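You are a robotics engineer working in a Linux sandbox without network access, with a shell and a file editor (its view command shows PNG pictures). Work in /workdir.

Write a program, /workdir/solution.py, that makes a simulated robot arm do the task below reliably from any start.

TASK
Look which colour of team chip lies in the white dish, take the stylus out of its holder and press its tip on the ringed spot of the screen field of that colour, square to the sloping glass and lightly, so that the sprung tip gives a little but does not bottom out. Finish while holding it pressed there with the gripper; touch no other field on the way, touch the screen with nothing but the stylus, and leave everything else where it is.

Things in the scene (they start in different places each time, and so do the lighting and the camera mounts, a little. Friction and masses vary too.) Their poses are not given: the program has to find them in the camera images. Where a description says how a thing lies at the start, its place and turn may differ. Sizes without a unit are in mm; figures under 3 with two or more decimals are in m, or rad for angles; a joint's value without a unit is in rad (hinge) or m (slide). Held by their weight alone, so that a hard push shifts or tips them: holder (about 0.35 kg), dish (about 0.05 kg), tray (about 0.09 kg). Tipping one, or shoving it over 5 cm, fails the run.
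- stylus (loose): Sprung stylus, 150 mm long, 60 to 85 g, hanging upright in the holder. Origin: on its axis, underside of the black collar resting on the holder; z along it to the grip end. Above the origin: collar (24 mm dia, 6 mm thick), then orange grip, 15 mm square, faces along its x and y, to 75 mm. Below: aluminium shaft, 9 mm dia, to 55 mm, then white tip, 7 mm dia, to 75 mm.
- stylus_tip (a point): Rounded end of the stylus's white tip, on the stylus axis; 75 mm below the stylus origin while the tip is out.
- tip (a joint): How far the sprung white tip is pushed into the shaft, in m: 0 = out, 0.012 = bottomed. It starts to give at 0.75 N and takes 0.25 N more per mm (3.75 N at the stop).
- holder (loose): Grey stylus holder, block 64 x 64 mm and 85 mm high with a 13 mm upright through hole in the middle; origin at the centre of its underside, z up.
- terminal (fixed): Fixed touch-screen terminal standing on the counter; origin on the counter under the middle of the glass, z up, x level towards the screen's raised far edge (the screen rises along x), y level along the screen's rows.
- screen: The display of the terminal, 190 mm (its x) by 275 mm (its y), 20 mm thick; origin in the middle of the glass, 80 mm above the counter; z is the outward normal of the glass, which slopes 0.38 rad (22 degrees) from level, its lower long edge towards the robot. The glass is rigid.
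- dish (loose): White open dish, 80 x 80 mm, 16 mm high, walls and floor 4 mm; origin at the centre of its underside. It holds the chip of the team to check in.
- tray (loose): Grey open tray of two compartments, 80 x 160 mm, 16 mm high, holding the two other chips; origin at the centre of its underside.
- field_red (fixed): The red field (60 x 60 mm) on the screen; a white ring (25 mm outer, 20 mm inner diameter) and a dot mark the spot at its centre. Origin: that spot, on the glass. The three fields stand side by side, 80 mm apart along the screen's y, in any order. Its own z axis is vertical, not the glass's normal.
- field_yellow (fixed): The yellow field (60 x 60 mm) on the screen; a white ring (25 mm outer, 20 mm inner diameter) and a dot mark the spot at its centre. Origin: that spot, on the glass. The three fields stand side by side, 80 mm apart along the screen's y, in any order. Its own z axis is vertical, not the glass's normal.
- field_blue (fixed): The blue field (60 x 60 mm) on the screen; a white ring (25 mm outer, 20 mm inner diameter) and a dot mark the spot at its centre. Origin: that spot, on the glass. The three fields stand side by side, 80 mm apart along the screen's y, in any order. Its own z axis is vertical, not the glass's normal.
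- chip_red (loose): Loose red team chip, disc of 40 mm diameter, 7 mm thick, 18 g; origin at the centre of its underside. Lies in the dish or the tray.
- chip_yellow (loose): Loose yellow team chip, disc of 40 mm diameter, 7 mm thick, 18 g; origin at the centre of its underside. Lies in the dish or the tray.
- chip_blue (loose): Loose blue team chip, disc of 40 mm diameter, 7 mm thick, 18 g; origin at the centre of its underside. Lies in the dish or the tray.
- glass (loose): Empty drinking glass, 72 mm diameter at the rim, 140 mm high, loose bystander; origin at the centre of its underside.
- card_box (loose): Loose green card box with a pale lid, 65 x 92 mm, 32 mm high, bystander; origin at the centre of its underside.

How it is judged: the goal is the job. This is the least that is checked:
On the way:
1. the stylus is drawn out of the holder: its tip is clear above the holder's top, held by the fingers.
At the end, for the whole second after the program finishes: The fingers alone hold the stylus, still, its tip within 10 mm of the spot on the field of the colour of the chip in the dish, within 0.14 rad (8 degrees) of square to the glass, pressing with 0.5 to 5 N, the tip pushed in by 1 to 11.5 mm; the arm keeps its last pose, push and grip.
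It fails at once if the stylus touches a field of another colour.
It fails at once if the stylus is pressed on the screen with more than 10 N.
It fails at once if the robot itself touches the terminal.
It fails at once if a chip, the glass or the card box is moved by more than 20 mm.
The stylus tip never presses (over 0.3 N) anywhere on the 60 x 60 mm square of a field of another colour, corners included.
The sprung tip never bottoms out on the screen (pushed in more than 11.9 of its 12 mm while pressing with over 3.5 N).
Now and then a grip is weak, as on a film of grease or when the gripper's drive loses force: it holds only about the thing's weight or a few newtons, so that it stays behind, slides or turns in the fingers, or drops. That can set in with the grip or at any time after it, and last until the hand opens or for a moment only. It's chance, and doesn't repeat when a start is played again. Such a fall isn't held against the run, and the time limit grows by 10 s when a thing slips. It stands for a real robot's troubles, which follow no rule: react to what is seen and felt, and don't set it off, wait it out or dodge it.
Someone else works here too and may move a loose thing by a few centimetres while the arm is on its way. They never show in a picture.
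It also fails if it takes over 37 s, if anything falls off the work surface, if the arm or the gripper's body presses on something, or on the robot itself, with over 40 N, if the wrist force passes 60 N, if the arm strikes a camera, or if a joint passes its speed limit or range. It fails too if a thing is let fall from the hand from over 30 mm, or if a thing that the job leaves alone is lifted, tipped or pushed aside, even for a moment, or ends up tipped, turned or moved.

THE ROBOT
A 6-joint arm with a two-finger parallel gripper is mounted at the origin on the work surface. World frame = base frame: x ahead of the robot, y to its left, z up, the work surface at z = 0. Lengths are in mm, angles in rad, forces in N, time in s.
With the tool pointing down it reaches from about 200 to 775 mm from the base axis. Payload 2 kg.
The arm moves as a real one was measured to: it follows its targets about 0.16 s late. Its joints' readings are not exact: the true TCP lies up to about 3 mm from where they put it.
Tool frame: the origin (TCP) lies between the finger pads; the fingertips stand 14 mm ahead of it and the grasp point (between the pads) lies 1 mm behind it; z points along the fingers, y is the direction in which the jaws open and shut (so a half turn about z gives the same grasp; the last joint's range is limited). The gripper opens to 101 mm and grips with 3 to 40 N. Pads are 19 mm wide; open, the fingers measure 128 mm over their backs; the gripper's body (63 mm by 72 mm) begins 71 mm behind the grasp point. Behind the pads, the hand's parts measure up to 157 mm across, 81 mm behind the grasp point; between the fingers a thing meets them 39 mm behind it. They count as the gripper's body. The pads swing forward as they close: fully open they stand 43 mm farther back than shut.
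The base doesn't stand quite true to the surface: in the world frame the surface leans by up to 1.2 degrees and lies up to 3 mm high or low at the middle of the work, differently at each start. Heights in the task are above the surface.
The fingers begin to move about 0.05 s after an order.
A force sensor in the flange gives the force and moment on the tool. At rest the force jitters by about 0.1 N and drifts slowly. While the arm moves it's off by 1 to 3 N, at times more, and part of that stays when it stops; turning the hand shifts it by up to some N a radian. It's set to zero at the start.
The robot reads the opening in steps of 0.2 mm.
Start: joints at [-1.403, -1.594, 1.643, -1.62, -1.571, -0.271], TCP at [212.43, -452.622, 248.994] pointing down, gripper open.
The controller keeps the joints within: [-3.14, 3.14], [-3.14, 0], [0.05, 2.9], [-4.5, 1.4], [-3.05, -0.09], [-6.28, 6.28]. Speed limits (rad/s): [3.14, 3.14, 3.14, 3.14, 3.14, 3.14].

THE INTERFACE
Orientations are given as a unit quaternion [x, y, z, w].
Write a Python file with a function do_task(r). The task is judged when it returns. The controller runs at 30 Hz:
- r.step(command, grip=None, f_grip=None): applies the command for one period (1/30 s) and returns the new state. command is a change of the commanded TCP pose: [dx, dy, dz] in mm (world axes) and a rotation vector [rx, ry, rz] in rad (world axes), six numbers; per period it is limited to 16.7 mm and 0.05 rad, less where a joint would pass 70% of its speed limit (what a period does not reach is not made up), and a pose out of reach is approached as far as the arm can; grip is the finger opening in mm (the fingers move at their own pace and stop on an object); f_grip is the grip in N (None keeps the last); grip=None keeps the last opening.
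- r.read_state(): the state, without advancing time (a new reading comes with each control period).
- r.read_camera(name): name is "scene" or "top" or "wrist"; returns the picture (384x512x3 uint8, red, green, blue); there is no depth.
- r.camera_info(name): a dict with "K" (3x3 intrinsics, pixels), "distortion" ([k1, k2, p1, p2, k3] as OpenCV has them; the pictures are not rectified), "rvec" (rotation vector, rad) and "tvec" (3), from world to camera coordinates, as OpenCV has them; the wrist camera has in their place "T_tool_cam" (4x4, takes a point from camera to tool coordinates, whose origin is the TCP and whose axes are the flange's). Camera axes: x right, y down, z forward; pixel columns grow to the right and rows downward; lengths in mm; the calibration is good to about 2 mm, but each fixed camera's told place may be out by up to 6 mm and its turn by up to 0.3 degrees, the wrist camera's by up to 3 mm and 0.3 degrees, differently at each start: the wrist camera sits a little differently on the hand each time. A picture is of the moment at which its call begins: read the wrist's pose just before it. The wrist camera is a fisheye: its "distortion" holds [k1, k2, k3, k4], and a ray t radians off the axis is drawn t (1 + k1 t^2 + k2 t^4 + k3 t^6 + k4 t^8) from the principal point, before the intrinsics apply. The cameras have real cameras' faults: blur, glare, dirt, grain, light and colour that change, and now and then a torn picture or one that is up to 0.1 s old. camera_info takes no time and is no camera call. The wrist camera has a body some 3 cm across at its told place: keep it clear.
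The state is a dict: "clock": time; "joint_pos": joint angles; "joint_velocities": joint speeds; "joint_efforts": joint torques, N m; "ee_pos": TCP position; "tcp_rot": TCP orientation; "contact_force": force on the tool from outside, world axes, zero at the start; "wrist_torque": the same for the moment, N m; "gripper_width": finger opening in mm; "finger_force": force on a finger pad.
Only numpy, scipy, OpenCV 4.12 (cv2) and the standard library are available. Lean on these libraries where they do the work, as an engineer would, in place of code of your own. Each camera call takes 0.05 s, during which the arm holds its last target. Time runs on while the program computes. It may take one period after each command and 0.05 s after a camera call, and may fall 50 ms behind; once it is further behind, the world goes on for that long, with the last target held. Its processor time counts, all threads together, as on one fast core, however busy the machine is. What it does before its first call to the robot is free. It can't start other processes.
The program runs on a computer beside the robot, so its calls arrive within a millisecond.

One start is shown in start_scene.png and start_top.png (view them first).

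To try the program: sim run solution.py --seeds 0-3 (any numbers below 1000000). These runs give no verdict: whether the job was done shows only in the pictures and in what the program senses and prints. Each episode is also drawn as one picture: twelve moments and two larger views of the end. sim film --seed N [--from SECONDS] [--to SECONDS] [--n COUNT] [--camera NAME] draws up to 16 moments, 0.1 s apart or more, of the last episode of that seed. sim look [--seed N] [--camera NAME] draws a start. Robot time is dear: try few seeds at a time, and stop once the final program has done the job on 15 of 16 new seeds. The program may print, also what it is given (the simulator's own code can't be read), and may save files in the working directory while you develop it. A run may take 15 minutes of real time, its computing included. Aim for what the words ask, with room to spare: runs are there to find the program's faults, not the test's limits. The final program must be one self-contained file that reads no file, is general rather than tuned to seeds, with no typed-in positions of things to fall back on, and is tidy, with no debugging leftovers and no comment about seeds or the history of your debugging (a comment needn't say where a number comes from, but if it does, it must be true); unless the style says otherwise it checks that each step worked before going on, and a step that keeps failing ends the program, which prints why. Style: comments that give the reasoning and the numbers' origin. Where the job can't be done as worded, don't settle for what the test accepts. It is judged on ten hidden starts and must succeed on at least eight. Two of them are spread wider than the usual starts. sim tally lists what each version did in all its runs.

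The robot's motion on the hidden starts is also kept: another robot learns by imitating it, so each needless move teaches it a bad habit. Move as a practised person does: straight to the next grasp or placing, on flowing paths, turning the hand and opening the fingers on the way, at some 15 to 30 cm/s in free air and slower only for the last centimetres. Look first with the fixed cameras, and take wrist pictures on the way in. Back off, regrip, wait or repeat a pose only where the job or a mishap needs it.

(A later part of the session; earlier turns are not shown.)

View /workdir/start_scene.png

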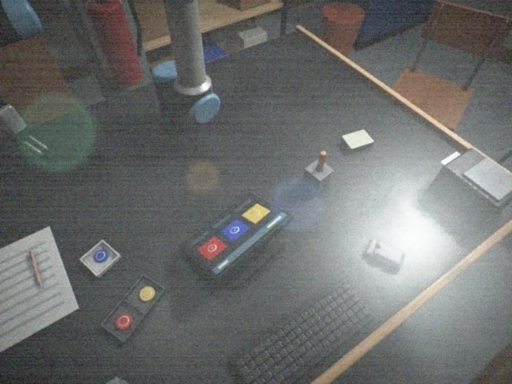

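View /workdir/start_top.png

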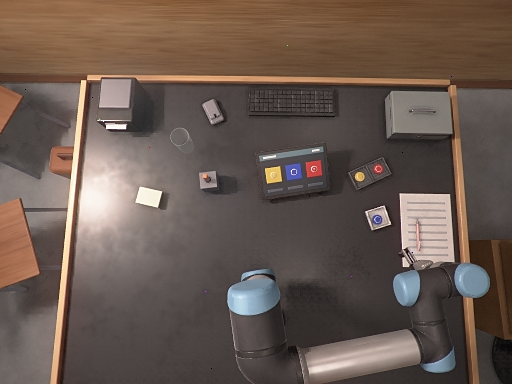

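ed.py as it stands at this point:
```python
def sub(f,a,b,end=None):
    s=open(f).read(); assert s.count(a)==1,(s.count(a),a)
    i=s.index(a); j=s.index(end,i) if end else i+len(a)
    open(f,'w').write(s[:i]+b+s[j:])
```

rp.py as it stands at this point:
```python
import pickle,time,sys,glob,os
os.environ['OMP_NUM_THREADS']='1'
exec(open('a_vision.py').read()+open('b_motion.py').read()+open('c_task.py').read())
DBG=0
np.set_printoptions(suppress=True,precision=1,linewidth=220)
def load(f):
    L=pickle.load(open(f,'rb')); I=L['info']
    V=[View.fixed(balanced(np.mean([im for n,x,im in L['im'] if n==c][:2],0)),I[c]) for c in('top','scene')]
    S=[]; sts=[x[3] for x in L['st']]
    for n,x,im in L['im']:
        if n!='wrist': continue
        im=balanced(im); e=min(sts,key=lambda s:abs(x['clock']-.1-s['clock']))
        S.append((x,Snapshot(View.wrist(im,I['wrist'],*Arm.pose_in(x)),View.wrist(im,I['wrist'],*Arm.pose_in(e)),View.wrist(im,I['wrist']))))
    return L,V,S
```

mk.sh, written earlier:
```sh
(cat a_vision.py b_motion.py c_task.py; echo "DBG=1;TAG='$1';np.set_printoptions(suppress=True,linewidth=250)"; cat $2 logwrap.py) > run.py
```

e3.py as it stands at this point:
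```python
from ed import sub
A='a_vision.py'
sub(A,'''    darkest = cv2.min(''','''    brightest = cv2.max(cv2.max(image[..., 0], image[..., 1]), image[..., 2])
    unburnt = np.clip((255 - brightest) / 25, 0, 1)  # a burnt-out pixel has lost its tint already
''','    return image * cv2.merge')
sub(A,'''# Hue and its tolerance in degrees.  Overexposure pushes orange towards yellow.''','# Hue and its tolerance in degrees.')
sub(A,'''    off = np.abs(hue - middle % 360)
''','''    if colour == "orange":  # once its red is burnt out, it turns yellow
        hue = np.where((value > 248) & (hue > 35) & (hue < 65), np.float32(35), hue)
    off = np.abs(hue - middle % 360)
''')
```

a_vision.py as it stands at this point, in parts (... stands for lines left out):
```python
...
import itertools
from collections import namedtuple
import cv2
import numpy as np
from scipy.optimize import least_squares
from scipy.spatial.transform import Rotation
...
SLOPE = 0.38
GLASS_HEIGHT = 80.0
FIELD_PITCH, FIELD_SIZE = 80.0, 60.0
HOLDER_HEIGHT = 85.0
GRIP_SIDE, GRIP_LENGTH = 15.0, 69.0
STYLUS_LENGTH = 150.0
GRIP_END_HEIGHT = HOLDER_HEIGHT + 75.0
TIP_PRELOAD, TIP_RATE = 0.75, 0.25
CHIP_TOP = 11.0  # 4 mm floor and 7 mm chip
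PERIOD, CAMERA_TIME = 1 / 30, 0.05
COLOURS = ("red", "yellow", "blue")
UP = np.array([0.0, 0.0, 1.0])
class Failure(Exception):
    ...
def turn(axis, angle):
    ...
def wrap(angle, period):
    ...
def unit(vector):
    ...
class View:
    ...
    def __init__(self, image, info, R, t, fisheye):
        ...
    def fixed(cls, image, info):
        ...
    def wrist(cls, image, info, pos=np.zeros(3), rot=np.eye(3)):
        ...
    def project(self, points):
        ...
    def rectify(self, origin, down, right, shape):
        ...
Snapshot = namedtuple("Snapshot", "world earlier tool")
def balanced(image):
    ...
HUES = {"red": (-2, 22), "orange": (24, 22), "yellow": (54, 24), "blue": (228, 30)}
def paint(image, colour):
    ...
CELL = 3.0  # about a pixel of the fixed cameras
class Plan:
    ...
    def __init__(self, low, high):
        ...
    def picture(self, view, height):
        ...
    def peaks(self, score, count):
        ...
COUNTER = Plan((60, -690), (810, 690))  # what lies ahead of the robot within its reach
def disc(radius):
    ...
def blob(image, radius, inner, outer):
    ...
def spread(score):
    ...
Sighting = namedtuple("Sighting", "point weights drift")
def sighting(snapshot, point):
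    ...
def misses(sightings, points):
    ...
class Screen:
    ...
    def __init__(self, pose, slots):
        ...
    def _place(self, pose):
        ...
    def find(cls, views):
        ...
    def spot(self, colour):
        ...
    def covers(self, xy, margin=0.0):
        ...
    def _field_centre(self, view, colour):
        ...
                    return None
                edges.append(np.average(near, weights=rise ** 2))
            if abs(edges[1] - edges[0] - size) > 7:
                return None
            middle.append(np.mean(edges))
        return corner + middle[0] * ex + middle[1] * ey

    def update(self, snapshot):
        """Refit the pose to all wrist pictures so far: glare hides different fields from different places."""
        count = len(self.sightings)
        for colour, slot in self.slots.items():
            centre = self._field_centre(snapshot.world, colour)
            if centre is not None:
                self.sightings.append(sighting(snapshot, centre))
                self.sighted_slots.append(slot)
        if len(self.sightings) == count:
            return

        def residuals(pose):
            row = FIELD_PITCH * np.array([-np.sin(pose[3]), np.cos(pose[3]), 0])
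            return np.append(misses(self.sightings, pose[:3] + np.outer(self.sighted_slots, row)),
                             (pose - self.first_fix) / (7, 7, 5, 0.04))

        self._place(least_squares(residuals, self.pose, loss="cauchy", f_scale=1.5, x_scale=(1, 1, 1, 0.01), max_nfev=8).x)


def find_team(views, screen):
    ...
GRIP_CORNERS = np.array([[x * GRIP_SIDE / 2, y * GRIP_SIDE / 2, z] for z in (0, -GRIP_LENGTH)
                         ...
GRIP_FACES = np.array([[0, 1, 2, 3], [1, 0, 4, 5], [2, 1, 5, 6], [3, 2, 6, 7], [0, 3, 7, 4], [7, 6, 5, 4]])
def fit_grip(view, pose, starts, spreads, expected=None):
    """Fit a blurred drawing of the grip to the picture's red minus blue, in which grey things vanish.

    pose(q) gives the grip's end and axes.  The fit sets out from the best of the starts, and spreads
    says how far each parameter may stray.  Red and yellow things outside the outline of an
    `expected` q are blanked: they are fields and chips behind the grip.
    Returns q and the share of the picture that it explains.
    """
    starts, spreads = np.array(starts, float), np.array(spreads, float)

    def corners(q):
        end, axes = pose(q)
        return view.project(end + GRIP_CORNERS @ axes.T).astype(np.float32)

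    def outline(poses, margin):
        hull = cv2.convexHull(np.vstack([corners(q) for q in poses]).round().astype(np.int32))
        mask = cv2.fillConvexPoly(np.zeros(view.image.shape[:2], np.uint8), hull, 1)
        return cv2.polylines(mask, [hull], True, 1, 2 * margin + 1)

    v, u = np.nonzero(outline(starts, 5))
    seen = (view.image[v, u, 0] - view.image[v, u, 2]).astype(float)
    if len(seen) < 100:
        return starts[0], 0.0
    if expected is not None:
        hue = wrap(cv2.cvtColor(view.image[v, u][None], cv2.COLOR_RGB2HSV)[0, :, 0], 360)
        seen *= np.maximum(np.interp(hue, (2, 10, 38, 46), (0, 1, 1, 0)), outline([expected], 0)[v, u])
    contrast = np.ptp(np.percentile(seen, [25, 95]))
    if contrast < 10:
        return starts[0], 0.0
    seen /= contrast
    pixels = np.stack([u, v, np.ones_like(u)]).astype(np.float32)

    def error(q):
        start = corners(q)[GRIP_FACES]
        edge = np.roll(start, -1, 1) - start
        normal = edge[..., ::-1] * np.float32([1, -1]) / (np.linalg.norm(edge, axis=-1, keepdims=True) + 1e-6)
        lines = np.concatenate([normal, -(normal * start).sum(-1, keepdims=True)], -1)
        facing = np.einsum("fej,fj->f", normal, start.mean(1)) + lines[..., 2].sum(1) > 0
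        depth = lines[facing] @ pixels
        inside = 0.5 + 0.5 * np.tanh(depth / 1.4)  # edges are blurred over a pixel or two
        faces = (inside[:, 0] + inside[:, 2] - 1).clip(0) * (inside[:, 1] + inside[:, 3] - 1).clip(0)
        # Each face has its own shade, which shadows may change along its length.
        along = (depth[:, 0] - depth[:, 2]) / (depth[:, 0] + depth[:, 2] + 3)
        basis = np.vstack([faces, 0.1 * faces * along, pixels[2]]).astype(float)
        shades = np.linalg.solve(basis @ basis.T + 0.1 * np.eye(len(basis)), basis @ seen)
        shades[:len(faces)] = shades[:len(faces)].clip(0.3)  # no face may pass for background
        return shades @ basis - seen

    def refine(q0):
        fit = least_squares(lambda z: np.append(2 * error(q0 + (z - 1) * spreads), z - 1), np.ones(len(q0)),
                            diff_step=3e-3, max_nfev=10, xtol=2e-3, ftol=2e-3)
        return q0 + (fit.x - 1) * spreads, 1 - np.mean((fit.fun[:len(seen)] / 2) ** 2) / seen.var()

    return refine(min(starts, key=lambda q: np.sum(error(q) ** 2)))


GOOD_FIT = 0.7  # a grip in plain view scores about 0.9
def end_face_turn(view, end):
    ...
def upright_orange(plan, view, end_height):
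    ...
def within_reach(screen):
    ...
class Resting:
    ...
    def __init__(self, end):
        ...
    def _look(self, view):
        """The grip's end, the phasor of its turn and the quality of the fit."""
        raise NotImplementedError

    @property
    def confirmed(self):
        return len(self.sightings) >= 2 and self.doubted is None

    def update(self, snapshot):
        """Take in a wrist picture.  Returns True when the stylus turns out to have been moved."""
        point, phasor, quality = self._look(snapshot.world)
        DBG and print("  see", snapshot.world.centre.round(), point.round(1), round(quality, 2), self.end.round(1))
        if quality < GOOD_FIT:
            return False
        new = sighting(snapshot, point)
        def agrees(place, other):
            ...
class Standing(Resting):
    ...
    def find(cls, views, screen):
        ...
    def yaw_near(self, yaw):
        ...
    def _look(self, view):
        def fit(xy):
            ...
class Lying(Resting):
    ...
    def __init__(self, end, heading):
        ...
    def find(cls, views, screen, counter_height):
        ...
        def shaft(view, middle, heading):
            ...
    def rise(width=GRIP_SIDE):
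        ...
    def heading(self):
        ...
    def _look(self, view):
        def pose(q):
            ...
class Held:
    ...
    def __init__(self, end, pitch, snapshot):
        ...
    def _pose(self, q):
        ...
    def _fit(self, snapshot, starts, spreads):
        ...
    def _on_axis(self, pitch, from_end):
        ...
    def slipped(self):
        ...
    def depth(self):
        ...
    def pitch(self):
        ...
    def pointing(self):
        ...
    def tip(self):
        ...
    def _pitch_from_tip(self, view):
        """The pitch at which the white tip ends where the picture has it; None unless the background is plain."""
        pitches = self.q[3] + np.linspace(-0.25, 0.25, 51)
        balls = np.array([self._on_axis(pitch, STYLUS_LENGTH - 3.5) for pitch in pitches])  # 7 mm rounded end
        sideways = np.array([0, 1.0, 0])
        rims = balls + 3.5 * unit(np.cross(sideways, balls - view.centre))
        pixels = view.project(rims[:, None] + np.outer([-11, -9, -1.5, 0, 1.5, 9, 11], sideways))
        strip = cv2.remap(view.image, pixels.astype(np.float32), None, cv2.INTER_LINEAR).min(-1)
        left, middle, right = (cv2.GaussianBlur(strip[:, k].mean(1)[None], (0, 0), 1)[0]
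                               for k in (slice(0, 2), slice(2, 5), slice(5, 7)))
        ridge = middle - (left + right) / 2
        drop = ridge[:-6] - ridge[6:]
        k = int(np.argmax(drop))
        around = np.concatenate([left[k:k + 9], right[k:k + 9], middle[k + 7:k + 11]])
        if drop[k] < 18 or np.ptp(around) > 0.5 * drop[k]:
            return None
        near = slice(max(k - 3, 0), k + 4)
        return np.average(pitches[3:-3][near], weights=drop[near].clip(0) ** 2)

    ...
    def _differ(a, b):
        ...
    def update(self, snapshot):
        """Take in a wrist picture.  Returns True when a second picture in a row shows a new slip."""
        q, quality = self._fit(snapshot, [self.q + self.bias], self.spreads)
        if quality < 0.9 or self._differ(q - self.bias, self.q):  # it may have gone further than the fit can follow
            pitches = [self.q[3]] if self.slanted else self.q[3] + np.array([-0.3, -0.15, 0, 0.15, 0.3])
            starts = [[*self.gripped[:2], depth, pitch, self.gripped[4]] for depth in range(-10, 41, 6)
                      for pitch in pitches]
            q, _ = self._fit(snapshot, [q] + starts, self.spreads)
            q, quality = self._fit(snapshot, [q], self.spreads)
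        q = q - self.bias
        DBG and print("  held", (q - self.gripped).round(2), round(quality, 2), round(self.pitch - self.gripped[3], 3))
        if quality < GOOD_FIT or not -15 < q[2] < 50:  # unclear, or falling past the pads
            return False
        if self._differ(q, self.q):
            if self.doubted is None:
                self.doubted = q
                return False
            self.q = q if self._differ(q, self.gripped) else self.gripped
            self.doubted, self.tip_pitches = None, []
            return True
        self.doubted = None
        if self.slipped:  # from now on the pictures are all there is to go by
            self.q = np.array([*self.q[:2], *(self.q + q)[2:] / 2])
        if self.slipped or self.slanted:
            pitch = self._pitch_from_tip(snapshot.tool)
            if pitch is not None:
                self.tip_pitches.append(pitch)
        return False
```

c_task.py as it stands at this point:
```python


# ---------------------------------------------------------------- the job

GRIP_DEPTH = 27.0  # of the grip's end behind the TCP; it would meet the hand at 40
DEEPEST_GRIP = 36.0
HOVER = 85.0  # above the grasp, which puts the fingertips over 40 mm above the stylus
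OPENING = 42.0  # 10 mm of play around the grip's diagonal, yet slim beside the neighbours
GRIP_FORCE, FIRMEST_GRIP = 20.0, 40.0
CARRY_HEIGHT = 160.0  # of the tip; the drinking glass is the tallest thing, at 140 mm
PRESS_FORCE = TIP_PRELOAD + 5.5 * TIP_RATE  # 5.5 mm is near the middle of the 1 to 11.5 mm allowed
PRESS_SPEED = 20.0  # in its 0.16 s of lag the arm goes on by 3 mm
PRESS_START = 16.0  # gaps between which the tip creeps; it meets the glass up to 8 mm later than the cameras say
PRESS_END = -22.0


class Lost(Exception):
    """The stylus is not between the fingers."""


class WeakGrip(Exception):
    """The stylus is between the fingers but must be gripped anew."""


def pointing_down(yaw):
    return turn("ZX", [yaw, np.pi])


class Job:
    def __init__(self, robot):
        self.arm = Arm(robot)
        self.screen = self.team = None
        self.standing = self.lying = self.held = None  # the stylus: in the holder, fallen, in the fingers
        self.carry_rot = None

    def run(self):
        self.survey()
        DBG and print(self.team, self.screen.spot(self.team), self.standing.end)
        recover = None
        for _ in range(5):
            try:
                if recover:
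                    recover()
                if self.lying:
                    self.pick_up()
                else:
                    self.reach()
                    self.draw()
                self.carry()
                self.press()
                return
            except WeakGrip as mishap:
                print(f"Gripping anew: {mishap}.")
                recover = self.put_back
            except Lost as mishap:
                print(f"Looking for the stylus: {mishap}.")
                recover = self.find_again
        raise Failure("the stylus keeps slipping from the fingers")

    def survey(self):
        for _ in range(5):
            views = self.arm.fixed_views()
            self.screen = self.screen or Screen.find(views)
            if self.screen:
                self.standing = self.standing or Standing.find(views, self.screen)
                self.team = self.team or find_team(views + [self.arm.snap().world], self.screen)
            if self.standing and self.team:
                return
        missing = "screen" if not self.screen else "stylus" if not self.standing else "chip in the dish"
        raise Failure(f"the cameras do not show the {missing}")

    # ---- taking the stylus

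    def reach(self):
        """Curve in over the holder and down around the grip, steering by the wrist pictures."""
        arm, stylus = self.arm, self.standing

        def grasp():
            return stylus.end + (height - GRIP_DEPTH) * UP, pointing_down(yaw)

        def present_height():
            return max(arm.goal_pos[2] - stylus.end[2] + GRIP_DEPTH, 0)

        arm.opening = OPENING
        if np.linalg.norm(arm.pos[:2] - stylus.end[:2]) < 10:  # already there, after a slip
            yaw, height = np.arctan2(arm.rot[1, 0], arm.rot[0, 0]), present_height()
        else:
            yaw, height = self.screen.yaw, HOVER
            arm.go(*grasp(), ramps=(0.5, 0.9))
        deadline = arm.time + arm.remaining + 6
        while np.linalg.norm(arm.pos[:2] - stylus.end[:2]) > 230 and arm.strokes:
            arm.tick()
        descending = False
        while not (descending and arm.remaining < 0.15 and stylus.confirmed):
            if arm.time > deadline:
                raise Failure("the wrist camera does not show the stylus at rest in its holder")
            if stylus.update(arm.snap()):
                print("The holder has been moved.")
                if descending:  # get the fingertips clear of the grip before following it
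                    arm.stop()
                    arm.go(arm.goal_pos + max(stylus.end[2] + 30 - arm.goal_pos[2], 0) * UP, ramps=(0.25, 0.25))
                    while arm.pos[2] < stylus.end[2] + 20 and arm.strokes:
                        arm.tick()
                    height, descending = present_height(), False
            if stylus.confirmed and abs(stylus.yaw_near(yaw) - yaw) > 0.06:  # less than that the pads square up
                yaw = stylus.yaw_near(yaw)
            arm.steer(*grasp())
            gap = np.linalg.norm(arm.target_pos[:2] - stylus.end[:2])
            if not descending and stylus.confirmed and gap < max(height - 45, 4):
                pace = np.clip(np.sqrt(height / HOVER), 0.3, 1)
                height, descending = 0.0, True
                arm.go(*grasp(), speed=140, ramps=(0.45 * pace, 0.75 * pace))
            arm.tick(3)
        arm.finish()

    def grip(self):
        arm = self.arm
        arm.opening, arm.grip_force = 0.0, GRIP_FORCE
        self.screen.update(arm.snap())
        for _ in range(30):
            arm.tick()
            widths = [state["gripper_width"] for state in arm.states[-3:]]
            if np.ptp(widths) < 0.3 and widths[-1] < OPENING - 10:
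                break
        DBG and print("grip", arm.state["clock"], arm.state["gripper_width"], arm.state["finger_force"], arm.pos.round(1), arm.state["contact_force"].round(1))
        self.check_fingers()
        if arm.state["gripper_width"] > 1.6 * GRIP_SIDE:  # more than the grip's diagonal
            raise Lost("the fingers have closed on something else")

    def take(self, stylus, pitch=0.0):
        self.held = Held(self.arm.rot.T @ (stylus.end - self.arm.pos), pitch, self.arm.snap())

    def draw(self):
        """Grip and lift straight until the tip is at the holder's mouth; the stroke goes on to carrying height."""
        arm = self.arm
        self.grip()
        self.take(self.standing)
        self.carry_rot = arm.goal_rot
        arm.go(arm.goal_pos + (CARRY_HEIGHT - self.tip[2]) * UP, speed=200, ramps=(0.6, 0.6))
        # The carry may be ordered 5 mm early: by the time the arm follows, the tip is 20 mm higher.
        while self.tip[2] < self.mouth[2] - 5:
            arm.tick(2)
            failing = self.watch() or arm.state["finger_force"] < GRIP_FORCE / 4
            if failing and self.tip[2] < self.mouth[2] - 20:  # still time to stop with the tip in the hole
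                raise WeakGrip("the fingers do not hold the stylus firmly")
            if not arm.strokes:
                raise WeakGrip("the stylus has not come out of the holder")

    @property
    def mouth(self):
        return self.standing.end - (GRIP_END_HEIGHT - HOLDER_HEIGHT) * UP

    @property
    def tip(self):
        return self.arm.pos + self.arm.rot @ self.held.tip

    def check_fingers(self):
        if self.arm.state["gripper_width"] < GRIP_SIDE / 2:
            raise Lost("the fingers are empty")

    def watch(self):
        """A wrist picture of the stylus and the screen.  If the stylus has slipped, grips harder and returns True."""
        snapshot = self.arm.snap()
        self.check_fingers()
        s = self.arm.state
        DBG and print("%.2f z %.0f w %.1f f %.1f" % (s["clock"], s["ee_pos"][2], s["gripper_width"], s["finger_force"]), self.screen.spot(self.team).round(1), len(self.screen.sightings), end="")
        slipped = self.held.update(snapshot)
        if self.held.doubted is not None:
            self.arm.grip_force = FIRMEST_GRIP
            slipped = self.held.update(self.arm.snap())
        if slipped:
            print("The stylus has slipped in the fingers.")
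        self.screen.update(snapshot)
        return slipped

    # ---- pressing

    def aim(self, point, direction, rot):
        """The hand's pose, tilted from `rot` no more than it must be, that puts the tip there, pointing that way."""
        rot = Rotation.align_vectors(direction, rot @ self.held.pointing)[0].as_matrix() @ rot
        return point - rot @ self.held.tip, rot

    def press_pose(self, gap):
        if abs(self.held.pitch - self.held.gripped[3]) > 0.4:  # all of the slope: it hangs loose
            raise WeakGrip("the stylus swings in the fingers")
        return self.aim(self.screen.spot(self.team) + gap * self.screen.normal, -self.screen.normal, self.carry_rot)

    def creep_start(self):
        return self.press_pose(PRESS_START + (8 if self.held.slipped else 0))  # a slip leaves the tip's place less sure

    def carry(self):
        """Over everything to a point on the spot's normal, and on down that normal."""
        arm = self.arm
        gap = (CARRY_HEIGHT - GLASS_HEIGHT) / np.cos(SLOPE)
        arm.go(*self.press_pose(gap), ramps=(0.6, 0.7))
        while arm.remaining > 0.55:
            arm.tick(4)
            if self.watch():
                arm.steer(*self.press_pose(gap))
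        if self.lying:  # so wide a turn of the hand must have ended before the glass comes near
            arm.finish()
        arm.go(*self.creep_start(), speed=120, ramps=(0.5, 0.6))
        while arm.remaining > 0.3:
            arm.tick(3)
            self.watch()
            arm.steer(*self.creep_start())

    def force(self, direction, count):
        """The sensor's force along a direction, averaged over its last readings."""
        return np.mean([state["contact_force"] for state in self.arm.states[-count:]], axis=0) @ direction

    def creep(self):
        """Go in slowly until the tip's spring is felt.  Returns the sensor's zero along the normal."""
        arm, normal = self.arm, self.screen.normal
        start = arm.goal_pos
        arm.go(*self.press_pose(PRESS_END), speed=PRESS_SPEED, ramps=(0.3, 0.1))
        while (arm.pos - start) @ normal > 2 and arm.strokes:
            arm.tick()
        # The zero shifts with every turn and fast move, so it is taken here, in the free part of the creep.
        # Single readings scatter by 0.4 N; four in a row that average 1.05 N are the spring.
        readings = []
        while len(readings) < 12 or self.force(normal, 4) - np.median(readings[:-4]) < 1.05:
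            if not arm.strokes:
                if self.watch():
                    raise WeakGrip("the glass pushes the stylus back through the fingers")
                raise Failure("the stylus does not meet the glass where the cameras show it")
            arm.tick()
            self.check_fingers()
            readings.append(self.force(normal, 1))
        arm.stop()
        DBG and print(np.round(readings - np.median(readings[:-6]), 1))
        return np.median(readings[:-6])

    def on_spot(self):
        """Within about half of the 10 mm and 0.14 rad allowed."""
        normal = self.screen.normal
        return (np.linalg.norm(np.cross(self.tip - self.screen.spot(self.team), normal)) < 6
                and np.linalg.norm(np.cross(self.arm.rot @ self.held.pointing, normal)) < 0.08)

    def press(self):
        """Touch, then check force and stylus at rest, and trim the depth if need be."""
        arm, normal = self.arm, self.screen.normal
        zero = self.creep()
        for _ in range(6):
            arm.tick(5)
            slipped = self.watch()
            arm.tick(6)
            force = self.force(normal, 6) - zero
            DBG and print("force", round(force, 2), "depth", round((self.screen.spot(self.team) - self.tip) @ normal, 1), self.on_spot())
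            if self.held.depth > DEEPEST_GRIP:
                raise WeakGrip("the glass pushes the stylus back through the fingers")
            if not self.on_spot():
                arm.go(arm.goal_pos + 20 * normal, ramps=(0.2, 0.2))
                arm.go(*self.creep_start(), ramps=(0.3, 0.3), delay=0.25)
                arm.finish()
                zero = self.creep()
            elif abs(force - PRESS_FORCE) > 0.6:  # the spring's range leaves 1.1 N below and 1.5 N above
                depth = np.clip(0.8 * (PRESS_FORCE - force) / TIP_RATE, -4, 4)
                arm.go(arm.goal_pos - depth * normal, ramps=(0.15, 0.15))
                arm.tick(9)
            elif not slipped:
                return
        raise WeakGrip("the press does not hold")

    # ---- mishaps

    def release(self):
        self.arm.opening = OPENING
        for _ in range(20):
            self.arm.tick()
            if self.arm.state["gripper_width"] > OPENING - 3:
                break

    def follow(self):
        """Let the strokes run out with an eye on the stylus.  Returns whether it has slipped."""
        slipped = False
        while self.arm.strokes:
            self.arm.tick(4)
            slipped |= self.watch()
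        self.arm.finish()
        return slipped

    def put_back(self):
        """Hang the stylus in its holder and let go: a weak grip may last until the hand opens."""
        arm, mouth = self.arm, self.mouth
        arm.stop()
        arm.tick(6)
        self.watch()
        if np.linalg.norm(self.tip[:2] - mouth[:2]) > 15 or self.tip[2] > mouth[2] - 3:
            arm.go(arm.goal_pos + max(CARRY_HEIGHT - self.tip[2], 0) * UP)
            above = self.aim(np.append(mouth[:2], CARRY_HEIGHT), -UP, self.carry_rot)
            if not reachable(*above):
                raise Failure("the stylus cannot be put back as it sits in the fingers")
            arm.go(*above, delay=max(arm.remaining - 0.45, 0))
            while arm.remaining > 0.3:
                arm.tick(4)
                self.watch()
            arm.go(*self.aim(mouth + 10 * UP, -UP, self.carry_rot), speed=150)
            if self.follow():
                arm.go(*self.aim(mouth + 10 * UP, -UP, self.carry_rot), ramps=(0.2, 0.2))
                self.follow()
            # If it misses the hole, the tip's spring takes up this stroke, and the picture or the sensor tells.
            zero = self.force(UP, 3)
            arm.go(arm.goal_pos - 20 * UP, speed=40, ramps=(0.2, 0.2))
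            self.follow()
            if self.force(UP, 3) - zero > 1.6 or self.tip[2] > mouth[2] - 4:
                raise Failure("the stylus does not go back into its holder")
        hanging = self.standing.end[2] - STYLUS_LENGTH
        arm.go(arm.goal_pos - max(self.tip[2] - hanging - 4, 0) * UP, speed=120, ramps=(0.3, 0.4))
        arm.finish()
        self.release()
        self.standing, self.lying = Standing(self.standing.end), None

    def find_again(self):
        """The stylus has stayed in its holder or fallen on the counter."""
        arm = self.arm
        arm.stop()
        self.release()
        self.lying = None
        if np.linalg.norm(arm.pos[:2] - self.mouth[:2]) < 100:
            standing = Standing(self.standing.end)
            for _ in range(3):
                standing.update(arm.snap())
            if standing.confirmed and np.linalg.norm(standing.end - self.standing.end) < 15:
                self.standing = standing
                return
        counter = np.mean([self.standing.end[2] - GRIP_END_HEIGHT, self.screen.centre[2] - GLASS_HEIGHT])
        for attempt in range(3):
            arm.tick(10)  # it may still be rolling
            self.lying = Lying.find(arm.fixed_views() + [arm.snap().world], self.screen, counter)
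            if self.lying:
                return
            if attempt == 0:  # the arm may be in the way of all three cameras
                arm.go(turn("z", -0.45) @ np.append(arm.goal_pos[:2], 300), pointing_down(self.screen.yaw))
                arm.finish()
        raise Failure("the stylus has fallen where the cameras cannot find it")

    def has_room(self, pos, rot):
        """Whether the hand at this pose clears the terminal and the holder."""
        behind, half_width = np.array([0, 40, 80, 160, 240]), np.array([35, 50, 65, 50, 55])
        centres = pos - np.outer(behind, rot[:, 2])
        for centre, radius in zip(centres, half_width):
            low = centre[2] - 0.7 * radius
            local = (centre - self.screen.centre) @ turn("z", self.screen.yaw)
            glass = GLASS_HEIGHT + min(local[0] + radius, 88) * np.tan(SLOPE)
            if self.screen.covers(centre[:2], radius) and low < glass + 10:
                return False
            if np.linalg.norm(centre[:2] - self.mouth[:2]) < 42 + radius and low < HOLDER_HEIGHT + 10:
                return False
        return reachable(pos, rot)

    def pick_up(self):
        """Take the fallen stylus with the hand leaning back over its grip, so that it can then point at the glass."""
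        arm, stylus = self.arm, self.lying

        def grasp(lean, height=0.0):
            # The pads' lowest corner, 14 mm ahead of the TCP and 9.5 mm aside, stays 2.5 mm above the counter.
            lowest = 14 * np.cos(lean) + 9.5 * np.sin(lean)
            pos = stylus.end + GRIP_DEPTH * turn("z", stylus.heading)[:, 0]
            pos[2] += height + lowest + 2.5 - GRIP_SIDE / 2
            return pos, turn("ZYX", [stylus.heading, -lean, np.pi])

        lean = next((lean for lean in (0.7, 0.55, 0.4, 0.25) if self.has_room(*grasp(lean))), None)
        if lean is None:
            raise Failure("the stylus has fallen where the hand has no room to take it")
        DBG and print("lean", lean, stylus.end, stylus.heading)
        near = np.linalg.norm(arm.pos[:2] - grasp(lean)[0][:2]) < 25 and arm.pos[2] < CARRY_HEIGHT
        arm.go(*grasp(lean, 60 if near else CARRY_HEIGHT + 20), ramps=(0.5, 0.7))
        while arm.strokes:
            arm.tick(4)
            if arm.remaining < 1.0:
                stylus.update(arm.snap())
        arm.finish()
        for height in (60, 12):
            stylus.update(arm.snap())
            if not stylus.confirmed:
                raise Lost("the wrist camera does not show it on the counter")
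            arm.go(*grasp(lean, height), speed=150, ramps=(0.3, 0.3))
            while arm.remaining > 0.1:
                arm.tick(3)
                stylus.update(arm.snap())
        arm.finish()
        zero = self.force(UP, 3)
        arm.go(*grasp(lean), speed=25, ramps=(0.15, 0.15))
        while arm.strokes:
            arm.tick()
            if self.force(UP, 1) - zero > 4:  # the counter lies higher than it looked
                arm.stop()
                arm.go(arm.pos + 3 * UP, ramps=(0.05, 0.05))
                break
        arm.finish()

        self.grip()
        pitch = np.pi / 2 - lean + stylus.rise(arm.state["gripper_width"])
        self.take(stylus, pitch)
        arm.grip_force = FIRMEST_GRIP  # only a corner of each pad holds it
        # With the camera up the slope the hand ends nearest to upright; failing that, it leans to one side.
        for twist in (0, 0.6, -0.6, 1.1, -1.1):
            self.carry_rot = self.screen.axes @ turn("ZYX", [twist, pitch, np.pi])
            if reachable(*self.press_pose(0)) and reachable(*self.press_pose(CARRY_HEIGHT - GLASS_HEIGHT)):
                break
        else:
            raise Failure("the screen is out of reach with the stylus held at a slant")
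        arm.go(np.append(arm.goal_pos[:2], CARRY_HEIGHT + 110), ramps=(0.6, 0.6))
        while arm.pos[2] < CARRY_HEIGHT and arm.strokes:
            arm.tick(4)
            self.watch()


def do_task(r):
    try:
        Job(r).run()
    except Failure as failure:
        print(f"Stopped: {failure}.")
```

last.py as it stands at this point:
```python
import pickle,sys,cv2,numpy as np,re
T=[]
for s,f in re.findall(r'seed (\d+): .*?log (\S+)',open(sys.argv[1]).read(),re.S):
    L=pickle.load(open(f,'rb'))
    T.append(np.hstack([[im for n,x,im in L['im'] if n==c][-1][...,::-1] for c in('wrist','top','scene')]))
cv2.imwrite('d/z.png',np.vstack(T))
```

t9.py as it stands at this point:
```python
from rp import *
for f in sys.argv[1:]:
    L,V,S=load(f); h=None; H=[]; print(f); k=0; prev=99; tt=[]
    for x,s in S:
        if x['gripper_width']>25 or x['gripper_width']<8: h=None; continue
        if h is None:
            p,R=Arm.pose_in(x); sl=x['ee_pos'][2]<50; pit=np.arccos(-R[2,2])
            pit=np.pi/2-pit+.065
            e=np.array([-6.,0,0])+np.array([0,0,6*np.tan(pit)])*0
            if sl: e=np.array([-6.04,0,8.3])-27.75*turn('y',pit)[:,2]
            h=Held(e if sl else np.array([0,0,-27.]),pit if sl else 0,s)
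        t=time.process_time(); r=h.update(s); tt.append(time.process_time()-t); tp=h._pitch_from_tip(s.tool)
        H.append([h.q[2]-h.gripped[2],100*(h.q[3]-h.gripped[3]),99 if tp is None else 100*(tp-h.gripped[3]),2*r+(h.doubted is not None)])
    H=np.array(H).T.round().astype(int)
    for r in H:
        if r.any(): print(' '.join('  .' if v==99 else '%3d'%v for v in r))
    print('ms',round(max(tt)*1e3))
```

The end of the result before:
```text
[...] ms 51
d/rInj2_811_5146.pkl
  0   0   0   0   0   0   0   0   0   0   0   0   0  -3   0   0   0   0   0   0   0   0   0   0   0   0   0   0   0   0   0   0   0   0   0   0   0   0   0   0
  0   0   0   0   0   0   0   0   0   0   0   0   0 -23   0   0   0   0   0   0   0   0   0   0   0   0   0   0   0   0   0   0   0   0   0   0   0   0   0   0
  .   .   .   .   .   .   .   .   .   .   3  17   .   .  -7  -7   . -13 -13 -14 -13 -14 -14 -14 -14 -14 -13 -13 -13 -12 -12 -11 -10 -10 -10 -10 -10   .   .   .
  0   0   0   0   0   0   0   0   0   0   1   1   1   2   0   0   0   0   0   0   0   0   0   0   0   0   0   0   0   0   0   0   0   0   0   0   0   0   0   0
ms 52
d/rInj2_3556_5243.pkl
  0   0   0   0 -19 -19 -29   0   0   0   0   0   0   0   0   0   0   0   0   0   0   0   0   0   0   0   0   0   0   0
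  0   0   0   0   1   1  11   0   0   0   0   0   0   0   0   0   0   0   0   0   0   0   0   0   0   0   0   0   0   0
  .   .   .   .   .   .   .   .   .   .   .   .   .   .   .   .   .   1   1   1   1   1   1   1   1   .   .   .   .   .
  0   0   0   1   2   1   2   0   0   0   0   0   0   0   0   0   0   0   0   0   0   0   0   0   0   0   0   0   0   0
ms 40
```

```bash
cd /workdir; cat > e8.py <<'E'
from ed import sub
A='a_vision.py'; C='c_task.py'
sub(A,'''        rims = balls + 3.5 * unit(np.cross(sideways, balls - view.centre))
''','''        rims = balls + 4.5 * unit(np.cross(sideways, balls - view.centre))  # its radius and a little bloom
''')
sub(A,'''    def update(self, snapshot):
        """Take in a wrist picture.  Returns True when a second''','''    def update(self, snapshot, screen):
        """Take in a wrist picture.  Returns True when a second''')
sub(A,'''        if self.slipped or self.slanted:
            pitch =''','''        rings = snapshot.world.project(np.array([screen.spot(colour) for colour in COLOURS]))
        clear = np.linalg.norm(rings - snapshot.tool.project(self.tip), axis=1).min() > 28  # a ring is white too
        if clear and (self.slipped or self.slanted):
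            pitch =''')
sub(C,'self.held.update(snapshot)','self.held.update(snapshot, self.screen)')
sub(C,'self.held.update(self.arm.snap())','self.held.update(self.arm.snap(), self.screen)')
sub(C,'np.linalg.norm(self.tip[:2] - mouth[:2]) > 15','np.linalg.norm(arm.pos[:2] - mouth[:2]) > 15')
E
python3 e8.py; (echo "PLAN={811:('stay',0.0),2555:('drop',2.1),3556:('blip',1.6),2882:('blip',3.1)}"; cat inj.py) > i.py; sh mk.sh Inj4 i.py; sim run run.py --seeds 12,13,16,17 > i.log; grep -vE " see |  held " i.log
python3 - <<'E'
import pickle,numpy as np,cv2,re
from scipy.spatial.transform import Rotation as R
T=[]
for s,f in re.findall(r'seed (\d+): .*?log (\S+)',open('i.log').read(),re.S):
    L=pickle.load(open(f,'rb')); im=[im for n,x,im in L['im'] if n=='wrist'][-1]
    T.append(cv2.resize(im[85:245,225:305,::-1],None,fx=4,fy=4,interpolation=2))
im=np.full((480,1280,3),255,'u1')
for k,f in enumerate(('rb_750_5256','rb_2524_5022')):
    L=pickle.load(open(f'd/{f}.pkl','rb')); t=np.array([x[3]['clock'] for x in L['st']]); p=np.array([x[3]['ee_pos'] for x in L['st']]); r=R.from_quat([x[3]['tcp_rot'] for x in L['st']])
    v=np.linalg.norm(np.diff(p,axis=0),axis=1)/np.diff(t); w=(r[1:]*r[:-1].inv()).magnitude()/np.diff(t)
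    for y,c in ((v*.7,(0,0,0)),(w*200,(0,0,255)),(p[1:,2]*.7,(255,0,0))):
        cv2.polylines(im,[np.c_[t[1:]*100,240*k+235-y].astype('i4')],False,c,1,16)
cv2.imwrite('d/z.png',np.vstack([np.hstack(T),im]))
E
```

View /workdir/d/z.png

```text
seed 12: ran (14.67 s, 0.05 s of it while the program computed)
  peaks (forces smoothed over 0.04 s; joint_speed as a share of its limit): {'wrist_N': 1.93, 'joint_speed': 0.29}
  printed:
    INJECT stay 0.0
    stylus strength 73 10
    yellow [477. -48.  80.] [570. 255. 160.]
    INJECT on 5.2833
    grip 5.3167 14.527999999999999 18.66657167673111 [571.7 253.7 133.1] [-0.6 -0.1  1.4]
      settle [-0.14  0.   26.33  0.    0.  ] [-0.95 -0.04 26.04  0.    0.03] 0.97
    Gripping anew: the fingers do not hold the stylus firmly.
    grip 8.1 14.527999999999999 18.02095592021942 [570.9 254.6 132.5] [-0.6 -0.5  1.6]
      settle [-0.05  0.   26.9   0.    0.  ] [ 0.11  0.   26.49  0.    0.03] 0.97
    [ 0.5  0.6  0.3  0.   0.2  0.   0.1 -0.1 -0.3 -0.1 -0.7 -0.1  0.2 -0.2 -0.6 -0.   0.1  0.2 -0.4 -0.5 -0.1 -0.1  0.1  0.1  0.2  0.3 -0.  -0.   0.1 -0.2  0.4  0.2  0.7  1.5  1.7  1.5]
    force 2.35 depth 9.2 True
    log /workdir/d/rInj4_811_5146.pkl end 13.3667
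seed 13: ran (23.1 s, 1.02 s of it while the program computed)
  peaks (forces smoothed over 0.04 s; joint_speed as a share of its limit): {'wrist_N': 4.6, 'joint_speed': 0.41}
  printed:
    INJECT drop 2.1
    stylus strength 40 8
    yellow [ 635.52493046 -194.31124081   80.        ] [462. 240. 160.]
    grip 5.45 14.527999999999999 19.190150499343872 [457.1 232.9 133. ] [ 2.8 -2.2  1.1]
      settle [-0.05  0.   26.79  0.    0.  ] [ 0.58  1.47 26.56 -0.    0.04] 0.97
    INJECT on 7.5167
    Looking for the stylus: the fingers are empty.
    lying [(99, 432, -129, 1.05), (83, 432, -129, 0.79), (79, 432, -126, 1.05), (67, 432, -126, 0.79), (28, 432, -129, 4.45), (22, 447, -111, 1.05), (16, 447, -111, 0.79)]
    lean 0.7 [ 414.75       -158.87787643    8.7984921 ] 1.0471975511965976
    grip 15.1667 13.847 18.568407955026487 [ 429.2 -135.1   20.2] [ 2.5 -4.4  0.7]
      settle [-6.02  0.   27.74  0.94  0.  ] [-5.67  1.19 27.61  0.94 -0.3 ] 0.93
    [-0.2 -0.  -0.  -0.   0.1  0.1 -0.3 -0.7  0.  -0.2  0.2 -0.1  0.  -0.1  0.2  0.2  0.2 -0.2  0.2 -0.4 -0.   0.2  0.   0.3  0.2  0.   0.2  1.   1.   1.4  1.5]
    force 2.45 depth 6.1 True
    log /workdir/d/rInj4_2555_5142.pkl end 21.8
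seed 16: ran (23.58 s, 0.93 s of it while the program computed)
  peaks (forces smoothed over 0.04 s; joint_speed as a share of its limit): {'wrist_N': 3.5, 'joint_speed': 0.45}
  printed:
    INJECT blip 1.6
    stylus strength 59 11
    red [ 503.51380757 -102.35363978   80.        ] [537. 375. 160.]
    grip 5.8417 14.527999999999999 17.93517976999283 [536.9 373.4 133.8] [1.7 0.4 1.5]
      settle [-0.07  0.   26.85  0.    0.  ] [-0.31 -0.28 26.13 -0.    0.02] 0.96
    INJECT on 7.3917
    Looking for the stylus: the fingers are empty.
    lying [(93, 402, 186, 1.05), (52, 408, 192, 1.05), (8, 402, 183, 3.93), (6, 249, 168, 0.26), (4, 765, 69, 2.09), (4, 204, 228, 1.57), (4, 195, 660, 0.52)]
    lean 0.7 [384.75       156.12212357   9.21425219] 1.0471975511965976
    grip 15.6333 13.847 18.57916921377182 [399.8 175.3  21.3] [2.2 4.8 3.6]
      settle [-6.12  0.   27.97  0.94  0.  ] [-3.93 -0.19 28.51  0.94 -0.22] 0.88
    [-0.2  0.3  0.4 -0.1  0.1 -0.1  0.   0.3  0.1  0.3 -0.2  0.1  0.4  0.6  0.   0.1 -0.1  0.1 -0.2 -0.3 -0.5 -0.6 -0.2  0.1 -0.1 -0.3 -0.2  0.1  0.2  0.5  1.1  1.4  1.5]
    force 2.37 depth 5.0 True
    log /workdir/d/rInj4_3556_5243.pkl end 22.2833
seed 17: ran (14.02 s, 0.05 s of it while the program computed)
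  peaks (forces smoothed over 0.04 s; joint_speed as a share of its limit): {'wrist_N': 2.33, 'joint_speed': 0.25}
  printed:
    INJECT blip 3.1
    stylus strength 43 10
    red [558. -49.  80.] [486. 255. 160.]
    grip 5.3667 14.527999999999999 18.8166806101799 [491.8 245.3 136.2] [-1.4 -1.2  1.9]
      settle [-0.13  0.   27.33  0.    0.  ] [-0.1  -0.73 27.44  0.    0.01] 0.95
    INJECT on 8.4167
    [ 0.   0.2 -0.   0.7  0.3 -0.2 -0.1 -0.1  0.2  0.1  1.3  1.8  1.4]
    The stylus has slipped in the fingers.
    force 2.16 depth 4.2 False
    [-0.2 -0.2 -0.3 -0.4 -0.4 -0.2 -0.5  0.2 -0.1 -0.2 -0.5 -0.3 -0.1  0.3  0.2 -0.3  0.1 -0.2 -0.4 -0.1  0.2  0.5 -0.1  0.5  0.  -0.1  0.2  0.4  0.4  0.4  0.2 -0.1  0.4  0.   0.7  0.7  0.8  1.   0.5  0.5  0.1  0.6  0.8  1.4  1.9]
    force 2.24 depth 3.4 True
    log /workdir/d/rInj4_2882_5027.pkl end 12.7167
seed 12 drawn, picture: /workdir/pics/film_47_12.png
seed 13 drawn, picture: /workdir/pics/film_47_13.png
seed 16 drawn, picture: /workdir/pics/film_47_16.png
seed 17 drawn, picture: /workdir/pics/film_47_17.png
4 run
```

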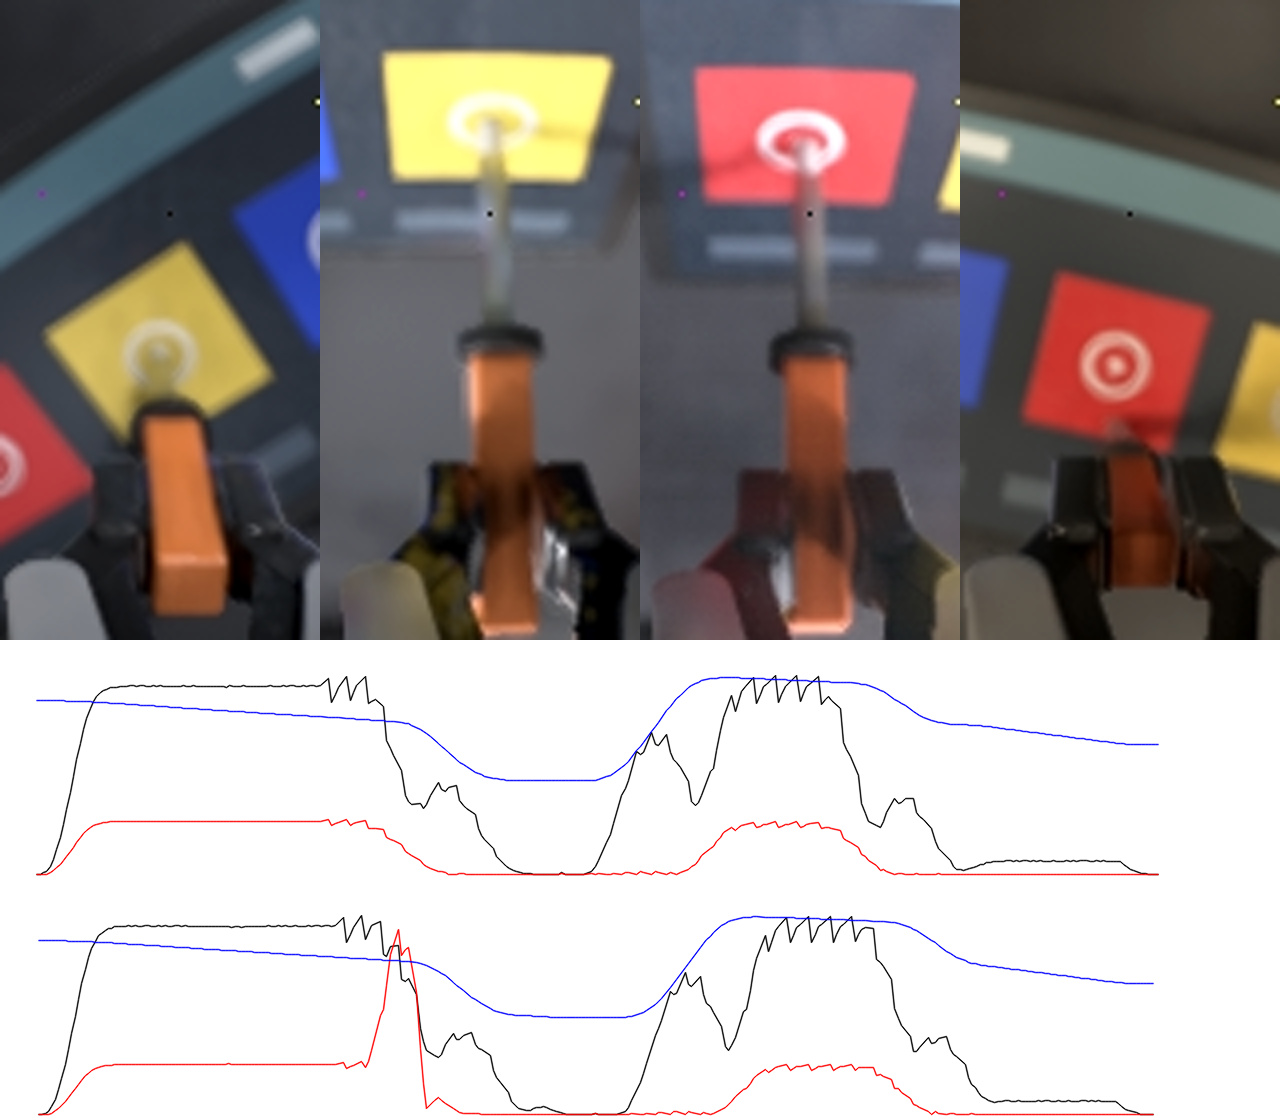

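```bash
cd /workdir; awk '/^seed 17: /,/^seed 12 dr/' i.log | sed -n '/INJECT on/,$p' | cut -c1-140; cat > t10.py <<'E'
from rp import *
L,V,S=load('d/rInj4_2882_5027.pkl'); sc=Screen.find(V); h=None; row=[]
for x,s in S:
    if x['gripper_width']>25: continue
    if h is None: h=Held(np.array([0,0,-27.3]),0,s)
    h.update(s,sc)
    if x['clock']>8.3:
        p=cv2.resize(s.tool.image[160:250,240:300,::-1].clip(0,255).astype('u1'),None,fx=4,fy=4,interpolation=2)
        e,a=h._pose(h.q); c=(s.tool.project(e+GRIP_CORNERS@a.T)+.5-[240,160])*4
        cv2.polylines(p,list(c[GRIP_FACES].astype('i4')),True,(0,255,0),1); cv2.drawMarker(p,tuple(((s.tool.project(h.tip)+.5-[240,160])*4).astype(int).tolist()),(0,255,0),0,10); row.append(p); print(round(x['clock'],2),h.q*[1,1,1,100,100])
cv2.imwrite('d/z.png',np.hstack(row[-8:]))
E
python3 t10.py
```

View /workdir/d/z.png

```text
    INJECT on 8.4167
    8.52 z 226 w 15.4 f 0.0 [558.9 -52.9  85. ] 51  held [-0.1  -0.28 -3.05 -0.04  0.03] 0.95 0.0
    [ 0.   0.2 -0.   0.7  0.3 -0.2 -0.1 -0.1  0.2  0.1  1.3  1.8  1.4]
    9.40 z 205 w 14.3 f 17.5 [559.  -52.9  85. ] 54  held [ -0.39   0.17 -10.35  -0.07   0.06] 0.78 0.0
      held [ -0.39   0.21 -10.35  -0.06   0.06] 0.77 0.0
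    The stylus has slipped in the fingers.
    force 2.16 depth 4.2 False
    [-0.2 -0.2 -0.3 -0.4 -0.4 -0.2 -0.5  0.2 -0.1 -0.2 -0.5 -0.3 -0.1  0.3  0.2 -0.3  0.1 -0.2 -0.4 -0.1  0.2  0.5 -0.1  0.5  0.  -0.1  0.2 
    12.47 z 206 w 14.3 f 17.5 [559.1 -52.8  85.1] 57  held [ -0.84   0.6  -11.46  -0.05   0.09] 0.73 -0.063
    force 2.24 depth 3.4 True
    log /workdir/d/rInj4_2882_5027.pkl end 12.7167
seed 12 drawn, picture: /workdir/pics/film_47_12.png
8.33 [-0.1 -0.7 27.4  0.2  0.7]
8.52 [-0.1 -0.7 27.4  0.2  0.7]
9.4 [-0.1 -0.7 27.4  0.2  0.7]
9.48 [-0.7 -0.5 16.9 -6.2  6.5]
12.47 [-0.7 -0.5 16.4 -5.5  8. ]
```

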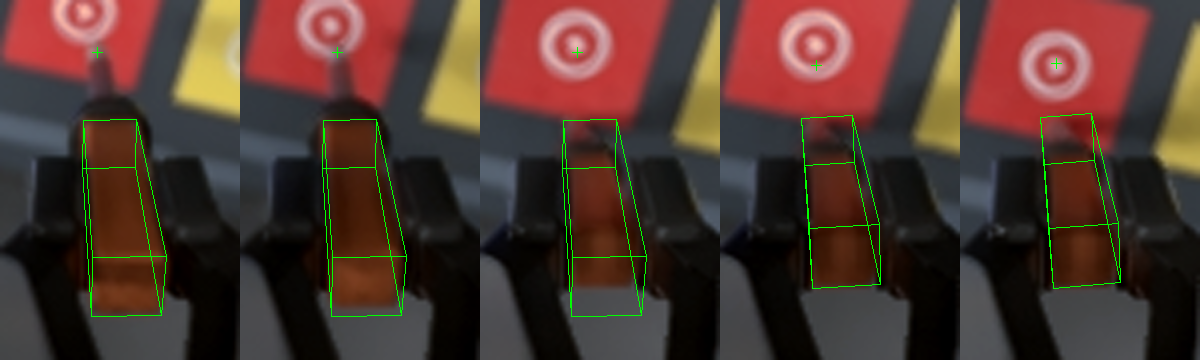

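```bash
cd /workdir; cat > e9.py <<'E'
from ed import sub
A='a_vision.py'; C='c_task.py'
sub(A,'''        seen *= np.maximum(np.interp(hue, (2, 10, 38, 46), (0, 1, 1, 0)), outline([expected], 0)[v, u])
''','''        burnt_grip = outline([expected], 0)[v, u] * (view.image[v, u, 0] > 235) * (hue > 10)  # looks yellow
        seen *= np.maximum(np.interp(hue, (3, 10, 38, 46), (0, 1, 1, 0)), burnt_grip)
''')
sub(A,'''    says how far each parameter may stray.''','''    says how far each parameter may stray.  Given an `expected` q, the red and yellow of fields and chips
    behind the grip are blanked too.  Returns q and the share of the picture that the drawing explains.
''','    """\n    starts')
sub(A,'np.array([-0.3, -0.15, 0, 0.15, 0.3])','np.linspace(-0.39, 0.39, 7)')
sub(A,'range(-10, 41, 6)','range(-9, 41, 7)')
E
python3 e9.py; python3 t10.py; sed -i 's/h=Held(e if sl/sc=Screen.find(V); h=Held(e if sl/; s/h.update(s)/h.update(s,sc)/; s/99 if tp is None else 100\*(tp-h.gripped\[3\])/0/' t9.py; python3 t9.py d/rb_* d/ra_* d/rInj3_3556_*; python3 - <<'E'
import pickle
L=pickle.load(open('d/rInj4_2882_5027.pkl','rb'))
for c,g,f,x in L['st'][::3]:
    if 8.2<x['clock']<10.2: print(round(x['clock'],2),g,f,round(x['gripper_width'],1),round(x['finger_force'],1))
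E
```

View /workdir/d/z.png

```text
8.33 [-0.1 -0.7 27.5  0.3  1.1]
8.52 [-0.1 -0.7 27.5  0.3  1.1]
9.4 [-0.1 -0.7 27.5  0.3  1.1]
9.48 [ -1.   -0.3  22.7 -28.1   9.4]
12.47 [ -1.   -0.3  22.7 -28.1   9.4]
d/rb_1328_5326.pkl
ms 8
d/rb_1938_4944.pkl
ms 10
d/rb_2524_5022.pkl
ms 8
d/rb_2555_5142.pkl
ms 7
d/rb_2882_5027.pkl
ms 8
d/rb_3556_5243.pkl
ms 9
d/rb_36_4947.pkl
ms 10
d/rb_469_5030.pkl
ms 10
d/rb_750_5256.pkl
ms 14
d/rb_811_5146.pkl
ms 10
d/ra_1053_5180.pkl
ms 8
d/ra_31_5209.pkl
ms 10
d/ra_3288_5143.pkl
ms 7
d/rInj3_3556_5243.pkl
  0   0   0   0   0   0   0   0   0   0   0 -32 -31 -31 -29 -28 -27 -26 -27 -28 -28 -29 -29 -31
  0   0   0   0   0   0   0   0   0   0   0  -2  -1  -1   0   1   1   2   1   1   1   0   0  -1
  0   0   0   0   0   0   0   0   0   0   1   2   0   0   0   0   0   0   0   0   1   0   1   0
ms 54
8.23 0.0 20.0 14.5 18.5
8.33 0.0 20.0 14.5 18.5
8.48 15.4 20.0 15.2 0.4
8.63 0.0 20.0 14.3 19.9
8.73 0.0 20.0 14.3 19.9
8.83 0.0 20.0 14.3 19.4
8.93 0.0 20.0 14.3 17.8
9.03 0.0 20.0 14.3 17.3
9.13 0.0 20.0 14.3 17.3
9.23 0.0 20.0 14.3 17.4
9.33 0.0 20.0 14.3 17.5
9.48 0.0 40.0 14.3 17.5
9.63 0.0 40.0 14.3 17.5
9.73 0.0 40.0 14.3 17.5
9.83 0.0 40.0 14.3 17.5
9.93 0.0 40.0 14.3 17.5
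10.03 0.0 40.0 14.3 17.3
10.13 0.0 40.0 14.3 17.3
```

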